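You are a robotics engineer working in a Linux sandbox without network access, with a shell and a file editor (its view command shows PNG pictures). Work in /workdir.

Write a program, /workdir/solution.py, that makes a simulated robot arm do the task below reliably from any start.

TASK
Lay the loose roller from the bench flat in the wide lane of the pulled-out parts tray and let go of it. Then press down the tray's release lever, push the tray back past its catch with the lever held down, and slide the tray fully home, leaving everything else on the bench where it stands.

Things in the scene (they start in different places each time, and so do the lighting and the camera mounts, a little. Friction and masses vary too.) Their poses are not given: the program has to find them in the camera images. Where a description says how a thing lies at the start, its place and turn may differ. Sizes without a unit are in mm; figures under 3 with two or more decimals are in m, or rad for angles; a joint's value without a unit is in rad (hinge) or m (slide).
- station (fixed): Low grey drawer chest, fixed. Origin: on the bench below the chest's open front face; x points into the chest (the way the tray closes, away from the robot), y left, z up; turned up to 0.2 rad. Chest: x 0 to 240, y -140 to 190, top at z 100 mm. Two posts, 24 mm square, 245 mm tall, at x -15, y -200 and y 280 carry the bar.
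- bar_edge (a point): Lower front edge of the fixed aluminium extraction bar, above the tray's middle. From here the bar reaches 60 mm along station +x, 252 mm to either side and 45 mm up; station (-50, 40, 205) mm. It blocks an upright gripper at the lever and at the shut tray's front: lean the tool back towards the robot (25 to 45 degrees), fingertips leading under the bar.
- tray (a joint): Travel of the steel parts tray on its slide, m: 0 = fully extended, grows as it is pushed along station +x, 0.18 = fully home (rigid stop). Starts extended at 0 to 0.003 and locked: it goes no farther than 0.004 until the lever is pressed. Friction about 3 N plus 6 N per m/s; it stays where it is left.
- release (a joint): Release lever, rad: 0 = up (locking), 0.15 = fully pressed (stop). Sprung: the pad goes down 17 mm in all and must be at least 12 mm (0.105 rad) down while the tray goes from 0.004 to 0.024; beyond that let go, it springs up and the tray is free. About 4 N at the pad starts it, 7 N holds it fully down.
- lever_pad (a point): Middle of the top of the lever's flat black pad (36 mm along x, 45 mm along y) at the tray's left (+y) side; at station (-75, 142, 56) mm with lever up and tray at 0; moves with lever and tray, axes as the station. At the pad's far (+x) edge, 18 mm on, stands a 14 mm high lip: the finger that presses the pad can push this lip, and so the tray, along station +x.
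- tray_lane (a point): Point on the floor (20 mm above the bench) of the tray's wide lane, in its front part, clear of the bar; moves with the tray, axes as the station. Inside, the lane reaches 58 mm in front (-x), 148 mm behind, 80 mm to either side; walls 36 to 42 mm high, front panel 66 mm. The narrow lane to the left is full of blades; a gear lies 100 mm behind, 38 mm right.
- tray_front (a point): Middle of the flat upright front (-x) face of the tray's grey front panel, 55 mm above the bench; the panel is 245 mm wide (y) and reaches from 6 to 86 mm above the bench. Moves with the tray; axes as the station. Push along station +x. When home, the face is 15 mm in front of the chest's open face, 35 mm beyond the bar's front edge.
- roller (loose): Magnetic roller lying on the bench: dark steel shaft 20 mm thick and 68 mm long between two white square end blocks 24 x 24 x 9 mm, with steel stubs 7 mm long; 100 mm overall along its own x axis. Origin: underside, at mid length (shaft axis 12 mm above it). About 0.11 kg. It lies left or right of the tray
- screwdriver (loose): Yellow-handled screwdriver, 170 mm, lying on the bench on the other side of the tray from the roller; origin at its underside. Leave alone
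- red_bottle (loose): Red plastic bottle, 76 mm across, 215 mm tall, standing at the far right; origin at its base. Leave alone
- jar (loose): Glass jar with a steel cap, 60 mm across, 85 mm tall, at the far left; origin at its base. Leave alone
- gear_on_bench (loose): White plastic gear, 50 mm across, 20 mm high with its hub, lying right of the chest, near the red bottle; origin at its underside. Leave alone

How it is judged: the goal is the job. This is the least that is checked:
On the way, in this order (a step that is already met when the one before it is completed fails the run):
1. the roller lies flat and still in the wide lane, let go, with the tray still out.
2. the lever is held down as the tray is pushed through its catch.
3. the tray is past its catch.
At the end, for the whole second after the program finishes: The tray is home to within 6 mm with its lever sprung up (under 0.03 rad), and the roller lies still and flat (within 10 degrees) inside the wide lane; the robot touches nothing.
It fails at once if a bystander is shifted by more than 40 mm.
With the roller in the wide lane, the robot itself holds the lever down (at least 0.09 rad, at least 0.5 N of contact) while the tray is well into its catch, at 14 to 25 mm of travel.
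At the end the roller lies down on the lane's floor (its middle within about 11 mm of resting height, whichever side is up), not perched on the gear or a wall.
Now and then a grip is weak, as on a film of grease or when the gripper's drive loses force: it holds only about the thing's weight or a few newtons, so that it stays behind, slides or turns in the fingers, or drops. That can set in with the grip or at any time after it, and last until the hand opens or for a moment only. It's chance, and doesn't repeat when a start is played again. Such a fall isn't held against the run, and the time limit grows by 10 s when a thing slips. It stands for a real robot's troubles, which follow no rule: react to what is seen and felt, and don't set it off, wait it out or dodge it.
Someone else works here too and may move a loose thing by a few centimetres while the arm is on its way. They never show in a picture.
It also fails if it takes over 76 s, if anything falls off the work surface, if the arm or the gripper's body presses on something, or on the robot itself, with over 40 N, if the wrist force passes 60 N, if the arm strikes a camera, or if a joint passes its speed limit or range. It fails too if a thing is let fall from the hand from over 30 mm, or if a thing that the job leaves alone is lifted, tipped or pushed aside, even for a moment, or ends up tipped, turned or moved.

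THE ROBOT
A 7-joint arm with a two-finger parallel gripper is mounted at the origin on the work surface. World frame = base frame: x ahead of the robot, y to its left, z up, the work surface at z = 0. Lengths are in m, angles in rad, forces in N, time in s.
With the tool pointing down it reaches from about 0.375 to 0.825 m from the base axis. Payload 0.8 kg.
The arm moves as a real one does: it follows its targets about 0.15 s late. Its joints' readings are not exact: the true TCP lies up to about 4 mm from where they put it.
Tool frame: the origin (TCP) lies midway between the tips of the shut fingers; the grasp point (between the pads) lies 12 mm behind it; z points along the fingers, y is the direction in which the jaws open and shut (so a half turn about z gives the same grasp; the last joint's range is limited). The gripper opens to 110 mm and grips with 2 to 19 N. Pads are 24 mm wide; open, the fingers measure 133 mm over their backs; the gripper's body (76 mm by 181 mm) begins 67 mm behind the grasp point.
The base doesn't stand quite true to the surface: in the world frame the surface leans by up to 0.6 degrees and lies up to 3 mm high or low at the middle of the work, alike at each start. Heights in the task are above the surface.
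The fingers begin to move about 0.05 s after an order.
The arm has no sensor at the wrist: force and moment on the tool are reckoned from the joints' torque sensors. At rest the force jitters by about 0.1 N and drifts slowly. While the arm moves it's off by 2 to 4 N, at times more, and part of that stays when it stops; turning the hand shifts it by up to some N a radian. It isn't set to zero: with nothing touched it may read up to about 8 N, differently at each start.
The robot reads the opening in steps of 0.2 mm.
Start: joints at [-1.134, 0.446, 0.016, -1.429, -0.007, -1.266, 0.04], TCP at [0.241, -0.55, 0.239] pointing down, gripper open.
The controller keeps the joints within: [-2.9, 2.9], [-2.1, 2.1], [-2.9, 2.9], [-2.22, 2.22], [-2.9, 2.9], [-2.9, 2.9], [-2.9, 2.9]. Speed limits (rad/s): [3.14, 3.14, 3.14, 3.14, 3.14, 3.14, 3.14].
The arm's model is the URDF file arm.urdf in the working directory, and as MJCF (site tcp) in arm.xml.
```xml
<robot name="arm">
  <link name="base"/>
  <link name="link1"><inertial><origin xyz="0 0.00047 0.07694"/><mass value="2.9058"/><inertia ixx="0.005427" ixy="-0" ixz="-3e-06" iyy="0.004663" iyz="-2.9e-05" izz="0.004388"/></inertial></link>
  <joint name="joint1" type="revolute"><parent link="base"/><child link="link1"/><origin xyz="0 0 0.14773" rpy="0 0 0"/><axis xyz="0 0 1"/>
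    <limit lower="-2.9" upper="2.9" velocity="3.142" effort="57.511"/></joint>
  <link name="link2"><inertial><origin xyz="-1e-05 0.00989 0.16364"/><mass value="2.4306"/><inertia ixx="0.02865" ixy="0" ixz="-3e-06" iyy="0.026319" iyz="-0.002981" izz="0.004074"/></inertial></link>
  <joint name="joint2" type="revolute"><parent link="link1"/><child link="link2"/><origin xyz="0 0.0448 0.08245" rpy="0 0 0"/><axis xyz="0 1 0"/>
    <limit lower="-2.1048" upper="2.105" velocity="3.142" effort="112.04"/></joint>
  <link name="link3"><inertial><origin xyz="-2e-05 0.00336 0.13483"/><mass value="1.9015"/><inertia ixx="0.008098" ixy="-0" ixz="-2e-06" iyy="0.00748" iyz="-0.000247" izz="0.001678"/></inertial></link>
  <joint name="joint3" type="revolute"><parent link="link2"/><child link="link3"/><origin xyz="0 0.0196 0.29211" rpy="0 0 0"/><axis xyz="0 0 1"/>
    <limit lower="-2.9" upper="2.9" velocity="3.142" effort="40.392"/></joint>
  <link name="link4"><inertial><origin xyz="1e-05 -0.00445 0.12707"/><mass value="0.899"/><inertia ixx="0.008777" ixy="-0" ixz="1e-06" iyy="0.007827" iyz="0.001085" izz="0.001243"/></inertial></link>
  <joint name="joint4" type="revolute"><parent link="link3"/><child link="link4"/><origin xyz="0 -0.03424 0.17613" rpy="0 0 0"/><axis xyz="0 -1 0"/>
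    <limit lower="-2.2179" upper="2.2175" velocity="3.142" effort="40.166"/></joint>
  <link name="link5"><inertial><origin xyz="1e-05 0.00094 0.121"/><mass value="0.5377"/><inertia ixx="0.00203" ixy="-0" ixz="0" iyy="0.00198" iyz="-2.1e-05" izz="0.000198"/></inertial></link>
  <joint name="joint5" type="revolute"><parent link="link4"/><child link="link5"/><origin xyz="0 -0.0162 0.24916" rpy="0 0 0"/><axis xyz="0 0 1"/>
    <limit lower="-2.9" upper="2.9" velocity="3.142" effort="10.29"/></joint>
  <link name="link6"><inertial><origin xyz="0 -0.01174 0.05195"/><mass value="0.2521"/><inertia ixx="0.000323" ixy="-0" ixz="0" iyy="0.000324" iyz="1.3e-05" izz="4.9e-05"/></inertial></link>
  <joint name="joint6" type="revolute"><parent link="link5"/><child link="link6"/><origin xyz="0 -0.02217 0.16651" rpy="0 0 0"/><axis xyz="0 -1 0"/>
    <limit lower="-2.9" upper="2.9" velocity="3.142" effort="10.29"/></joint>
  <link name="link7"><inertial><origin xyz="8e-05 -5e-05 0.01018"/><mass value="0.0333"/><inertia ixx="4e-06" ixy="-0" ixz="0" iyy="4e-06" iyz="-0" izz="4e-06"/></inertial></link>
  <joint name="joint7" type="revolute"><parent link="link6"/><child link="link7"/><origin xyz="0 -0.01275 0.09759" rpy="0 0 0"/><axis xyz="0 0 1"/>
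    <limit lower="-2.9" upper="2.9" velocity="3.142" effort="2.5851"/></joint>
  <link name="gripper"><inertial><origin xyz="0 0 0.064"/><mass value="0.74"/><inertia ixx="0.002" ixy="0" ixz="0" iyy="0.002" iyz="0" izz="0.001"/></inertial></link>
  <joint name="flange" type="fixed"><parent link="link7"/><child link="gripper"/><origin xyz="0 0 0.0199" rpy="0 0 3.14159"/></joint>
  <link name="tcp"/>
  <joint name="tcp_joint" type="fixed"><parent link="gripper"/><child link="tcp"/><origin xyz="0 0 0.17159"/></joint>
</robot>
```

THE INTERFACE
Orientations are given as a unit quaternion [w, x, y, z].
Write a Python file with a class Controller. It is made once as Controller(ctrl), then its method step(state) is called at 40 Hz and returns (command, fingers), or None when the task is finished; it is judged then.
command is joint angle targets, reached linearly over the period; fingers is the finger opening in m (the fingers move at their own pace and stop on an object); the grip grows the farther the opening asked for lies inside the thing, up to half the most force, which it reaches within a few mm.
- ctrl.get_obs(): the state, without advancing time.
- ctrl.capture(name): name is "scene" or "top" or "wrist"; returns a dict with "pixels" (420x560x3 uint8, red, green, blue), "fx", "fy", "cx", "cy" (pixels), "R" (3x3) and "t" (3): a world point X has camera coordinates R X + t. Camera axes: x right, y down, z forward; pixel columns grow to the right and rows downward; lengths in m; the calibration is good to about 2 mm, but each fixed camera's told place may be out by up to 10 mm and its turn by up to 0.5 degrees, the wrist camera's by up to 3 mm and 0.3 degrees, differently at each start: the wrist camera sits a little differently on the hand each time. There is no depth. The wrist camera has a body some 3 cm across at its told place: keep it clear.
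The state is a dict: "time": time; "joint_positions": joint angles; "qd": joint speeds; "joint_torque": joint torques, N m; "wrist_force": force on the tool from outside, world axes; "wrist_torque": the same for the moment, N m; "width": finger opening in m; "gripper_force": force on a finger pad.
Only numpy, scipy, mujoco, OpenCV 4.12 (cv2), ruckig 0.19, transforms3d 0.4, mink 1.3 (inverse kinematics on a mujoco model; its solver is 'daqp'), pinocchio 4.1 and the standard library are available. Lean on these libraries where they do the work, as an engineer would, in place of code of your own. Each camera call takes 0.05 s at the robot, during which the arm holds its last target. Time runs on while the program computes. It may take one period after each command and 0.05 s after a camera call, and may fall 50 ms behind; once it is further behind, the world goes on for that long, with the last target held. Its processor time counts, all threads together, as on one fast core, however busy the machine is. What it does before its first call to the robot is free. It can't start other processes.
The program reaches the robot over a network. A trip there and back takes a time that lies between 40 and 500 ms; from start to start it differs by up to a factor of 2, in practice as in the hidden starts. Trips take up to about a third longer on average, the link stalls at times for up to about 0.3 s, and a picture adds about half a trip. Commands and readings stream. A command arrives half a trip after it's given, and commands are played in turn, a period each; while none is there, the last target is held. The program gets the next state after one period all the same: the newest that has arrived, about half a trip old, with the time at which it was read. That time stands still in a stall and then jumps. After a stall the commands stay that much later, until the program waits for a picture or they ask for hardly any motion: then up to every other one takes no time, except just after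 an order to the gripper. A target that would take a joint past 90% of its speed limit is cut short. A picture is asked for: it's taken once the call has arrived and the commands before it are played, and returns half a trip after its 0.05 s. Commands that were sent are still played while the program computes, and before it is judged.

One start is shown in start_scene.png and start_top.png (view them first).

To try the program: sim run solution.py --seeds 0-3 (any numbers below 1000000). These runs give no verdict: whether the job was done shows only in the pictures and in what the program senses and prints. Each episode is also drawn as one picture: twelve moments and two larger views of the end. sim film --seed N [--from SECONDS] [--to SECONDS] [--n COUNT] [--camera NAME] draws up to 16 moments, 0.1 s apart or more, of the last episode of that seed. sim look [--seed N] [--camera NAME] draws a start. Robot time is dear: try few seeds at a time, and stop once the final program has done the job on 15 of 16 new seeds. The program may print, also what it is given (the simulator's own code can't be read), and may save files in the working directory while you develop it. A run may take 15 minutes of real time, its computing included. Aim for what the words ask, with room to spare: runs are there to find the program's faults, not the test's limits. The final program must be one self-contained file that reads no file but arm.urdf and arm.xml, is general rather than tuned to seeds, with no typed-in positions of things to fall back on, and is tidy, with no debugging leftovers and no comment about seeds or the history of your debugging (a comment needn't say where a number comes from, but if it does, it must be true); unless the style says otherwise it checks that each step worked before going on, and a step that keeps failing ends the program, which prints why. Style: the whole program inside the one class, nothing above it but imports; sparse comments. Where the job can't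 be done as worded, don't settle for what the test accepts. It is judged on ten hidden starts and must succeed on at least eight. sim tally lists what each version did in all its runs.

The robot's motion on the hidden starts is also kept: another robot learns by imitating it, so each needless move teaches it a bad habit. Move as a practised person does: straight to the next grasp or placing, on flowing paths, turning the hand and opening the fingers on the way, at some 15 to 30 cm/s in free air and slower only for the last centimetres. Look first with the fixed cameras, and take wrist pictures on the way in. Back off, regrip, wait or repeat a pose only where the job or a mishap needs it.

View /workdir/start_scene.png

View /workdir/start_top.png

```bash
cd /workdir; ls -la; cat arm.xml; sim --help; nproc; python -V
```

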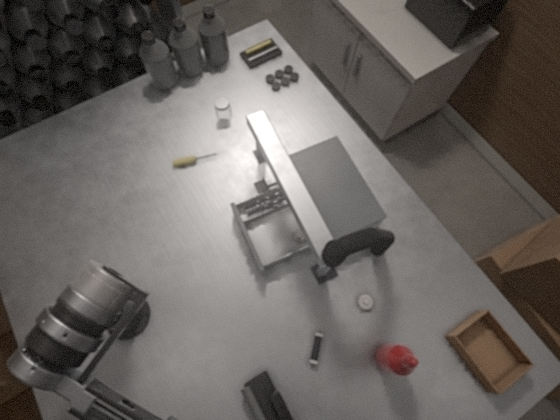

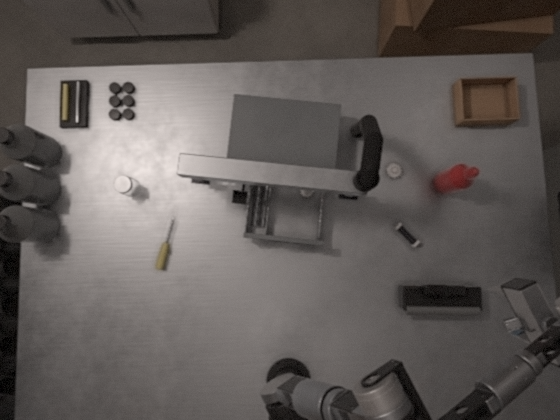

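```text
total 636
drwxr-xr-x  3 agent agent   4096 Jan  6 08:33 .
drwxr-xr-x 23 root  root    4096 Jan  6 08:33 ..
-rw-r--r--  1 agent agent   3439 Jan  1  1970 arm.urdf
-rw-r--r--  1 agent agent   2380 Jan  1  1970 arm.xml
drwxr-xr-x  2 agent agent   4096 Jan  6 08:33 pics
-rw-r--r--  1 agent agent 337795 Jan  1  1970 start_scene.png
-rw-r--r--  1 agent agent 288322 Jan  1  1970 start_top.png
<mujoco model="arm">
  <compiler angle="radian" eulerseq="XYZ"/>
  <worldbody>
    <body name="link1" pos="0 0 0.14773" euler="0 0 0">
      <joint name="joint1" axis="0 0 1" range="-2.9 2.9" armature="0.985"/>
      <inertial pos="0 0.00047 0.07694" mass="2.9058" fullinertia="0.005427 0.004663 0.004388 -0 -3e-06 -2.9e-05"/>
      <body name="link2" pos="0 0.0448 0.08245" euler="0 0 0">
        <joint name="joint2" axis="0 1 0" range="-2.1048 2.105" armature="2.48"/>
        <inertial pos="-1e-05 0.00989 0.16364" mass="2.4306" fullinertia="0.02865 0.026319 0.004074 0 -3e-06 -0.002981"/>
        <body name="link3" pos="0 0.0196 0.29211" euler="0 0 0">
          <joint name="joint3" axis="0 0 1" range="-2.9 2.9" armature="0.626"/>
          <inertial pos="-2e-05 0.00336 0.13483" mass="1.9015" fullinertia="0.008098 0.00748 0.001678 -0 -2e-06 -0.000247"/>
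          <body name="link4" pos="0 -0.03424 0.17613" euler="0 0 0">
            <joint name="joint4" axis="0 -1 0" range="-2.2179 2.2175" armature="0.624"/>
            <inertial pos="1e-05 -0.00445 0.12707" mass="0.899" fullinertia="0.008777 0.007827 0.001243 -0 1e-06 0.001085"/>
            <body name="link5" pos="0 -0.0162 0.24916" euler="0 0 0">
              <joint name="joint5" axis="0 0 1" range="-2.9 2.9" armature="0.0406"/>
              <inertial pos="1e-05 0.00094 0.121" mass="0.5377" fullinertia="0.00203 0.00198 0.000198 -0 0 -2.1e-05"/>
              <body name="link6" pos="0 -0.02217 0.16651" euler="0 0 0">
                <joint name="joint6" axis="0 -1 0" range="-2.9 2.9" armature="0.0382"/>
                <inertial pos="0 -0.01174 0.05195" mass="0.2521" fullinertia="0.000323 0.000324 4.9e-05 -0 0 1.3e-05"/>
                <body name="link7" pos="0 -0.01275 0.09759" euler="0 0 0">
                  <joint name="joint7" axis="0 0 1" range="-2.9 2.9" armature="0.00488"/>
                  <inertial pos="8e-05 -5e-05 0.01018" mass="0.0333" fullinertia="4e-06 4e-06 4e-06 -0 0 -0"/>
                  <body name="gripper" pos="0 0 0.0199" euler="0 0 3.14159">
                    <inertial pos="0 0 0.064" mass="0.74" diaginertia="0.002 0.002 0.001"/>
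                    <site name="tcp" pos="0 0 0.17159"/>
                  </body>
                </body>
              </body>
            </body>
          </body>
        </body>
      </body>
    </body>
  </worldbody>
</mujoco>usage: sim [-h] {run,look,film,tally} ...

positional arguments:
  {run,look,film,tally}

options:
  -h, --help            show this help message and exit
4
Python 3.13.15
```

```bash
cd /workdir; for c in run look film tally; do sim $c --help; done; ls pics; sim look --seed 1; sim look --seed 2 --camera wrist; ls pics
```

```text
usage: sim run [-h] [--seeds SEEDS] [--film] program

positional arguments:
  program

options:
  -h, --help     show this help message and exit
  --seeds SEEDS
  --film
usage: sim look [-h] [--seed SEED] [--camera CAMERA]

options:
  -h, --help       show this help message and exit
  --seed SEED
  --camera CAMERA
usage: sim film [-h] [--seed SEED] [--from START] [--to STOP] [--n N]
                [--camera CAMERA]

options:
  -h, --help       show this help message and exit
  --seed SEED
  --from START
  --to STOP
  --n N
  --camera CAMERA
usage: sim tally [-h] [program]

positional arguments:
  program

options:
  -h, --help  show this help message and exit
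picture: /workdir/pics/look_1.png
picture: /workdir/pics/look_2.png
look_1.png
look_2.png
```

View /workdir/pics/look_1.png

View /workdir/pics/look_2.png

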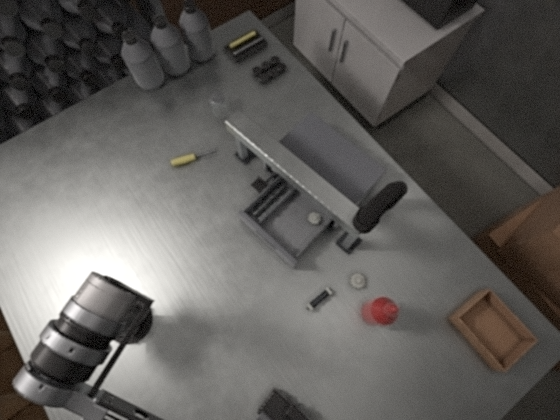

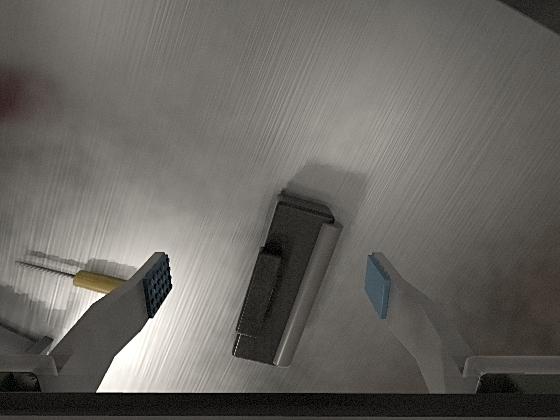

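```bash
cd /workdir; mkdir -p data dev; cat > dev/grab.py <<'E'
import numpy as np, pickle, os, time
class Controller:
    def __init__(s, ctrl):
        s.c=ctrl
        o=ctrl.get_obs()
        d={'obs':o}
        for n in ('scene','top','wrist'):
            d[n]=ctrl.capture(n); print(n, ctrl.get_obs()['time'])
        k=len([f for f in os.listdir('/workdir/data') if f.startswith('g')])
        name='/workdir/data/g%d_%d.pkl'%(time.time()*1000,os.getpid())
        pickle.dump(d,open(name,'wb')); print(name)
        print(o)
        for n in ('scene','top','wrist'):
            c=d[n]; print(n,c['fx'],c['fy'],c['cx'],c['cy'],np.round(-np.array(c['R']).T@c['t'],4))
    def step(s,st): return None
E
time sim run dev/grab.py --seeds 0-11; ls data pics
```

```text
seed 0: ran (1.89 s)
  peaks (forces smoothed over 0.04 s; joint_speed as a share of its limit): {'wrist_N': 0.06, 'joint_speed': 0.0}
  printed:
    scene 0.15
    top 0.3417
    wrist 0.5417
    /workdir/data/g1799224495029_1060.pkl
    {'time': 0.0, 'joint_positions': array([-1.13380939,  0.44683612,  0.01569153, -1.43009363, -0.00682094,
           -1.26622468,  0.04042448]), 'qd': array([-0.00156572, -0.00068645, -0.0013582 ,  0.00023615,  0.00067534,
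            0.00267417,  0.00079332]), 'joint_torque': array([ -1.77838561, -22.93658986,  -2.12026   ,   8.4280968 ,
            -1.0600832 ,   0.22670314,   0.07825505]), 'wrist_force': array([ 2.20166184,  1.85092949, -2.94844235]), 'wrist_torque': array([ 0.2944983 , -0.23796027,  0.06963889]), 'gripper_force': 0.0, 'width': 0.10980000000000001}
    scene 336.4464912288184 336.4464912288184 275.084656612808 209.44212966553332 [ 0.3621 -0.315   1.0866]
    top 399.8801089380821 399.8801089380821 277.00044824139394 204.3922512841315 [ 0.4069 -0.0014  1.3036]
    wrist 297.8953257785516 297.8953257785516 276.5396151679067 211.26888088619674 [ 0.2672 -0.6234  0.3881]
seed 1: ran (1.89 s)
  peaks (forces smoothed over 0.04 s; joint_speed as a share of its limit): {'wrist_N': 0.06, 'joint_speed': 0.0}
  printed:
    scene 0.15
    top 0.3417
    wrist 0.5417
    /workdir/data/g1799224494771_1062.pkl
    {'time': 0.0, 'joint_positions': array([-1.13379406,  0.44685017,  0.01567014, -1.43010889, -0.00681661,
           -1.26618412,  0.04039418]), 'qd': array([-1.31679675e-03, -5.42859807e-05,  1.88944292e-03,  1.70874924e-03,
            8.89015476e-04,  1.38208321e-03,  1.28100093e-03]), 'joint_torque': array([  1.06003035, -22.13170182,   0.10068461,   6.50852273,
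            -0.11585281,  -0.37524763,  -0.06146984]), 'wrist_force': array([-0.382084  , -3.46192638, -0.80609278]), 'wrist_torque': array([-0.01856909,  0.00920224, -0.06318059]), 'gripper_force': 0.0, 'width': 0.10980000000000001}
    scene 336.4464912288184 336.4464912288184 275.084656612808 209.44212966553332 [ 0.348  -0.2931  1.0831]
    top 399.8801089380821 399.8801089380821 277.00044824139394 204.3922512841315 [0.4014 0.0207 1.2823]
    wrist 297.8953257785516 297.8953257785516 276.5396151679067 211.26888088619674 [ 0.2672 -0.6234  0.3881]
seed 2: ran (1.84 s)
  peaks (forces smoothed over 0.04 s; joint_speed as a share of its limit): {'wrist_N': 0.06, 'joint_speed': 0.0}
  printed:
    scene 0.1333
    top 0.3167
    wrist 0.5
    /workdir/data/g1799224494762_1063.pkl
    {'time': 0.0, 'joint_positions': array([-1.13377342,  0.44685069,  0.01568001, -1.43009506, -0.00683329,
           -1.26617182,  0.04040439]), 'qd': array([ 0.00119764,  0.00062488,  0.00107167, -0.00100483,  0.00067888,
            0.00051353,  0.00075481]), 'joint_torque': array([ 4.39935402e-02, -2.28596634e+01, -6.96396664e-01,  8.09590955e+00,
           -6.45410971e-01, -3.95563736e-02, -1.03772387e-02]), 'wrist_force': array([-0.18589656,  0.07633975, -2.98199223]), 'wrist_torque': array([ 0.0676997 , -0.21979782, -0.01259206]), 'gripper_force': 0.0, 'width': 0.10980000000000001}
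    scene 336.4464912288184 336.4464912288184 275.084656612808 209.44212966553332 [ 0.3334 -0.2855  1.077 ]
    top 399.8801089380821 399.8801089380821 277.00044824139394 204.3922512841315 [ 0.4027 -0.0098  1.288 ]
    wrist 297.8953257785516 297.8953257785516 276.5396151679067 211.26888088619674 [ 0.2672 -0.6234  0.3881]
seed 3: ran (1.77 s)
  peaks (forces smoothed over 0.04 s; joint_speed as a share of its limit): {'wrist_N': 0.06, 'joint_speed': 0.0}
  printed:
    scene 0.125
    top 0.2833
    wrist 0.4417
    /workdir/data/g1799224495013_1064.pkl
    {'time': 0.0, 'joint_positions': array([-1.13378829,  0.44684793,  0.01566469, -1.4300968 , -0.00679597,
           -1.2661922 ,  0.04040923]), 'qd': array([ 0.0003091 ,  0.00096084, -0.00028437, -0.0006085 , -0.00014582,
           -0.00094574,  0.00053283]), 'joint_torque': array([ -1.14294521, -19.59291216,  -1.36467025,   6.02549682,
            -0.52109164,  -0.03557951,   0.07049913]), 'wrist_force': array([1.3897025 , 1.11910275, 2.32655068]), 'wrist_torque': array([-0.02494645, -0.11086341,  0.05978092]), 'gripper_force': 0.0, 'width': 0.10980000000000001}
    scene 336.4464912288184 336.4464912288184 275.084656612808 209.44212966553332 [ 0.3517 -0.2848  1.0781]
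    top 399.8801089380821 399.8801089380821 277.00044824139394 204.3922512841315 [ 0.4311 -0.0131  1.3202]
    wrist 297.8953257785516 297.8953257785516 276.5396151679067 211.26888088619674 [ 0.2672 -0.6234  0.3881]
seed 4: ran (1.77 s)
  peaks (forces smoothed over 0.04 s; joint_speed as a share of its limit): {'wrist_N': 0.06, 'joint_speed': 0.0}
  printed:
    scene 0.125
    top 0.2833
    wrist 0.4333
    /workdir/data/g1799224497529_1616.pkl
    {'time': 0.0, 'joint_positions': array([-1.13379045,  0.44685081,  0.01567568, -1.4300845 , -0.00681341,
           -1.26619325,  0.04037596]), 'qd': array([-0.00035565, -0.00073738, -0.00072992,  0.00063761,  0.00050704,
           -0.00025099,  0.00052842]), 'joint_torque': array([  2.68336373, -21.58222709,   1.83029327,   7.50940939,
             0.91666741,   0.16162971,   0.20862484]), 'wrist_force': array([-4.73414128, -1.41906664, -0.84391419]), 'wrist_torque': array([-0.23089144,  0.67013596,  0.22223462]), 'gripper_force': 0.0, 'width': 0.10980000000000001}
    scene 336.4464912288184 336.4464912288184 275.084656612808 209.44212966553332 [ 0.3747 -0.2954  1.0759]
    top 399.8801089380821 399.8801089380821 277.00044824139394 204.3922512841315 [ 0.4189 -0.009   1.3044]
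    wrist 297.8953257785516 297.8953257785516 276.5396151679067 211.26888088619674 [ 0.2672 -0.6234  0.3881]
seed 5: ran (1.69 s)
  peaks (forces smoothed over 0.04 s; joint_speed as a share of its limit): {'wrist_N': 0.06, 'joint_speed': 0.0}
  printed:
    scene 0.1
    top 0.2333
    wrist 0.3667
    /workdir/data/g1799224497502_1618.pkl
    {'time': 0.0, 'joint_positions': array([-1.13378714,  0.44683455,  0.01567169, -1.43012018, -0.0068105 ,
           -1.26621251,  0.04037131]), 'qd': array([-0.00069841, -0.00149038,  0.00056919,  0.00020961,  0.00060451,
           -0.00205691, -0.00045851]), 'joint_torque': array([  0.79560967, -21.30470662,   0.20400771,   6.34664365,
             0.26825674,  -0.68637416,  -0.08719752]), 'wrist_force': array([-0.56678007, -1.81673067, -0.71331202]), 'wrist_torque': array([-0.68278866,  0.25143487, -0.0892804 ]), 'gripper_force': 0.0, 'width': 0.10980000000000001}
    scene 336.4464912288184 336.4464912288184 275.084656612808 209.44212966553332 [ 0.3762 -0.2913  1.0815]
    top 399.8801089380821 399.8801089380821 277.00044824139394 204.3922512841315 [ 0.4072 -0.0015  1.3132]
    wrist 297.8953257785516 297.8953257785516 276.5396151679067 211.26888088619674 [ 0.2672 -0.6234  0.3881]
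seed 6: ran (1.86 s)
  peaks (forces smoothed over 0.04 s; joint_speed as a share of its limit): {'wrist_N': 0.06, 'joint_speed': 0.0}
  printed:
    scene 0.1417
    top 0.3333
    wrist 0.5167
    /workdir/data/g1799224497900_1622.pkl
    {'time': 0.0, 'joint_positions': array([-1.13381077,  0.44683204,  0.01567114, -1.43010338, -0.00683839,
           -1.26617447,  0.04039784]), 'qd': array([ 0.00024873, -0.00087064, -0.00049165,  0.00076352,  0.00020064,
           -0.00035499,  0.00068962]), 'joint_torque': array([ -0.27022047, -20.95597643,  -0.57288262,   7.99725797,
            -0.8727545 ,   0.76604748,  -0.5565772 ]), 'wrist_force': array([0.01680267, 3.2186956 , 0.16147776]), 'wrist_torque': array([ 0.48451712,  0.02704588, -0.55567819]), 'gripper_force': 0.0, 'width': 0.10980000000000001}
    scene 336.4464912288184 336.4464912288184 275.084656612808 209.44212966553332 [ 0.3651 -0.2836  1.091 ]
    top 399.8801089380821 399.8801089380821 277.00044824139394 204.3922512841315 [0.3974 0.0044 1.2827]
    wrist 297.8953257785516 297.8953257785516 276.5396151679067 211.26888088619674 [ 0.2672 -0.6234  0.3881]
seed 7: ran (1.83 s)
  peaks (forces smoothed over 0.04 s; joint_speed as a share of its limit): {'wrist_N': 0.06, 'joint_speed': 0.0}
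  printed:
    scene 0.1417
    top 0.3167
    wrist 0.4917
    /workdir/data/g1799224497776_1625.pkl
    {'time': 0.0, 'joint_positions': array([-1.13380515,  0.44685134,  0.01566787, -1.43012607, -0.00681329,
           -1.26620755,  0.04039704]), 'qd': array([ 0.00021357,  0.00016795,  0.00144847, -0.00073941,  0.00048146,
            0.00075594, -0.00010903]), 'joint_torque': array([  0.11904222, -21.31283855,  -0.57344775,   6.1317939 ,
            -0.30433066,  -0.5481847 ,  -0.09766764]), 'wrist_force': array([ 0.82544575, -2.11888881, -0.04854498]), 'wrist_torque': array([-0.24755975, -0.08850081, -0.09282663]), 'gripper_force': 0.0, 'width': 0.10980000000000001}
    scene 336.4464912288184 336.4464912288184 275.084656612808 209.44212966553332 [ 0.3363 -0.3052  1.0592]
    top 399.8801089380821 399.8801089380821 277.00044824139394 204.3922512841315 [ 0.3853 -0.0022  1.2917]
    wrist 297.8953257785516 297.8953257785516 276.5396151679067 211.26888088619674 [ 0.2672 -0.6234  0.3881]
seed 8: ran (1.81 s)
  peaks (forces smoothed over 0.04 s; joint_speed as a share of its limit): {'wrist_N': 0.06, 'joint_speed': 0.0}
  printed:
    scene 0.1333
    top 0.3083
    wrist 0.475
    /workdir/data/g1799224500129_2172.pkl
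    {'time': 0.0, 'joint_positions': array([-1.13379309,  0.44684079,  0.01564381, -1.43008642, -0.00680278,
           -1.26616967,  0.04041183]), 'qd': array([ 2.04487606e-04,  3.89088393e-05,  8.29523266e-05,  6.47881273e-04,
            3.33354620e-04, -1.14739372e-03, -9.29052107e-04]), 'joint_torque': array([  0.59939557, -19.97480188,  -0.11519871,   5.84350892,
            -0.23186018,   0.04041552,   0.02709249]), 'wrist_force': array([-0.60742358, -1.38046162,  2.52533386]), 'wrist_torque': array([ 0.2126604 , -0.03932826,  0.02054524]), 'gripper_force': 0.0, 'width': 0.10980000000000001}
    scene 336.4464912288184 336.4464912288184 275.084656612808 209.44212966553332 [ 0.3638 -0.2736  1.0779]
    top 399.8801089380821 399.8801089380821 277.00044824139394 204.3922512841315 [0.4032 0.0111 1.32  ]
    wrist 297.8953257785516 297.8953257785516 276.5396151679067 211.26888088619674 [ 0.2672 -0.6234  0.3881]
seed 9: ran (1.67 s)
  peaks (forces smoothed over 0.04 s; joint_speed as a share of its limit): {'wrist_N': 0.06, 'joint_speed': 0.0}
  printed:
    scene 0.1
    top 0.225
    wrist 0.35
    /workdir/data/g1799224500200_2175.pkl
    {'time': 0.0, 'joint_positions': array([-1.13377464,  0.44682854,  0.01569553, -1.43006769, -0.00683762,
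           -1.26618203,  0.0404036 ]), 'qd': array([-3.72711958e-04, -9.01123724e-05,  3.37555170e-04, -5.70647626e-04,
           -1.42275994e-04,  2.87206980e-04,  7.91500365e-04]), 'joint_torque': array([ 4.31391318e-01, -2.11240734e+01, -2.18467029e-01,  6.89626617e+00,
           -2.50273581e-01, -2.08744010e-02,  5.80847271e-02]), 'wrist_force': array([-0.8047682 , -0.42184388,  0.04038766]), 'wrist_torque': array([ 0.02022121, -0.02277875,  0.060166  ]), 'gripper_force': 0.0, 'width': 0.10980000000000001}
    scene 336.4464912288184 336.4464912288184 275.084656612808 209.44212966553332 [ 0.3308 -0.2927  1.0879]
    top 399.8801089380821 399.8801089380821 277.00044824139394 204.3922512841315 [ 0.4207 -0.0041  1.3012]
    wrist 297.8953257785516 297.8953257785516 276.5396151679067 211.26888088619674 [ 0.2672 -0.6234  0.3881]
seed 10: ran (1.75 s)
  peaks (forces smoothed over 0.04 s; joint_speed as a share of its limit): {'wrist_N': 0.06, 'joint_speed': 0.0}
  printed:
    scene 0.1167
    top 0.2667
    wrist 0.4167
    /workdir/data/g1799224500778_2178.pkl
    {'time': 0.0, 'joint_positions': array([-1.13379426,  0.44686612,  0.01567148, -1.43008571, -0.00680902,
           -1.26620491,  0.04038728]), 'qd': array([ 0.00117189, -0.00055276,  0.00047056,  0.00031734, -0.00011325,
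           -0.00065623, -0.00020601]), 'joint_torque': array([ -1.22112256, -19.09378725,  -0.82222377,   6.67512975,
            -0.28291325,   0.33921964,  -0.82221614]), 'wrist_force': array([1.78213938, 4.22259871, 2.45594695]), 'wrist_torque': array([-0.28448103,  0.59266536, -0.81381591]), 'gripper_force': 0.0, 'width': 0.10980000000000001}
    scene 336.4464912288184 336.4464912288184 275.084656612808 209.44212966553332 [ 0.3729 -0.2981  1.0631]
    top 399.8801089380821 399.8801089380821 277.00044824139394 204.3922512841315 [ 0.4001 -0.0107  1.3039]
    wrist 297.8953257785516 297.8953257785516 276.5396151679067 211.26888088619674 [ 0.2672 -0.6234  0.3881]
seed 11: ran (1.73 s)
  peaks (forces smoothed over 0.04 s; joint_speed as a share of its limit): {'wrist_N': 0.06, 'joint_speed': 0.0}
  printed:
    scene 0.1167
    top 0.2667
    wrist 0.4
    /workdir/data/g1799224500564_2181.pkl
    {'time': 0.0, 'joint_positions': array([-1.13377552,  0.44684497,  0.0156499 , -1.43013558, -0.00680864,
           -1.26617128,  0.04039827]), 'qd': array([-0.00138245, -0.00140836, -0.0002017 , -0.00014638, -0.00020663,
           -0.00070775, -0.00080398]), 'joint_torque': array([ 6.05843103e-01, -2.21481490e+01, -3.08434068e-03,  8.53020959e+00,
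           -3.31559144e-01,  3.48907593e-01, -1.29124069e-02]), 'wrist_force': array([-1.96816106,  1.87104261, -2.32820551]), 'wrist_torque': array([ 0.06197529,  0.03616376, -0.02123191]), 'gripper_force': 0.0, 'width': 0.10980000000000001}
    scene 336.4464912288184 336.4464912288184 275.084656612808 209.44212966553332 [ 0.3432 -0.299   1.0914]
    top 399.8801089380821 399.8801089380821 277.00044824139394 204.3922512841315 [ 0.4125 -0.      1.3182]
    wrist 297.8953257785516 297.8953257785516 276.5396151679067 211.26888088619674 [ 0.2672 -0.6234  0.3881]
12 run
data:
g1799224494762_1063.pkl
g1799224494771_1062.pkl
g1799224495013_1064.pkl
g1799224495029_1060.pkl
g1799224497502_1618.pkl
g1799224497529_1616.pkl
g1799224497776_1625.pkl
g1799224497900_1622.pkl
g1799224500129_2172.pkl
g1799224500200_2175.pkl
g1799224500564_2181.pkl
g1799224500778_2178.pkl

pics:
look_1.png
look_2.png

real	0m8.725s
user	0m0.024s
sys	0m0.008s
```

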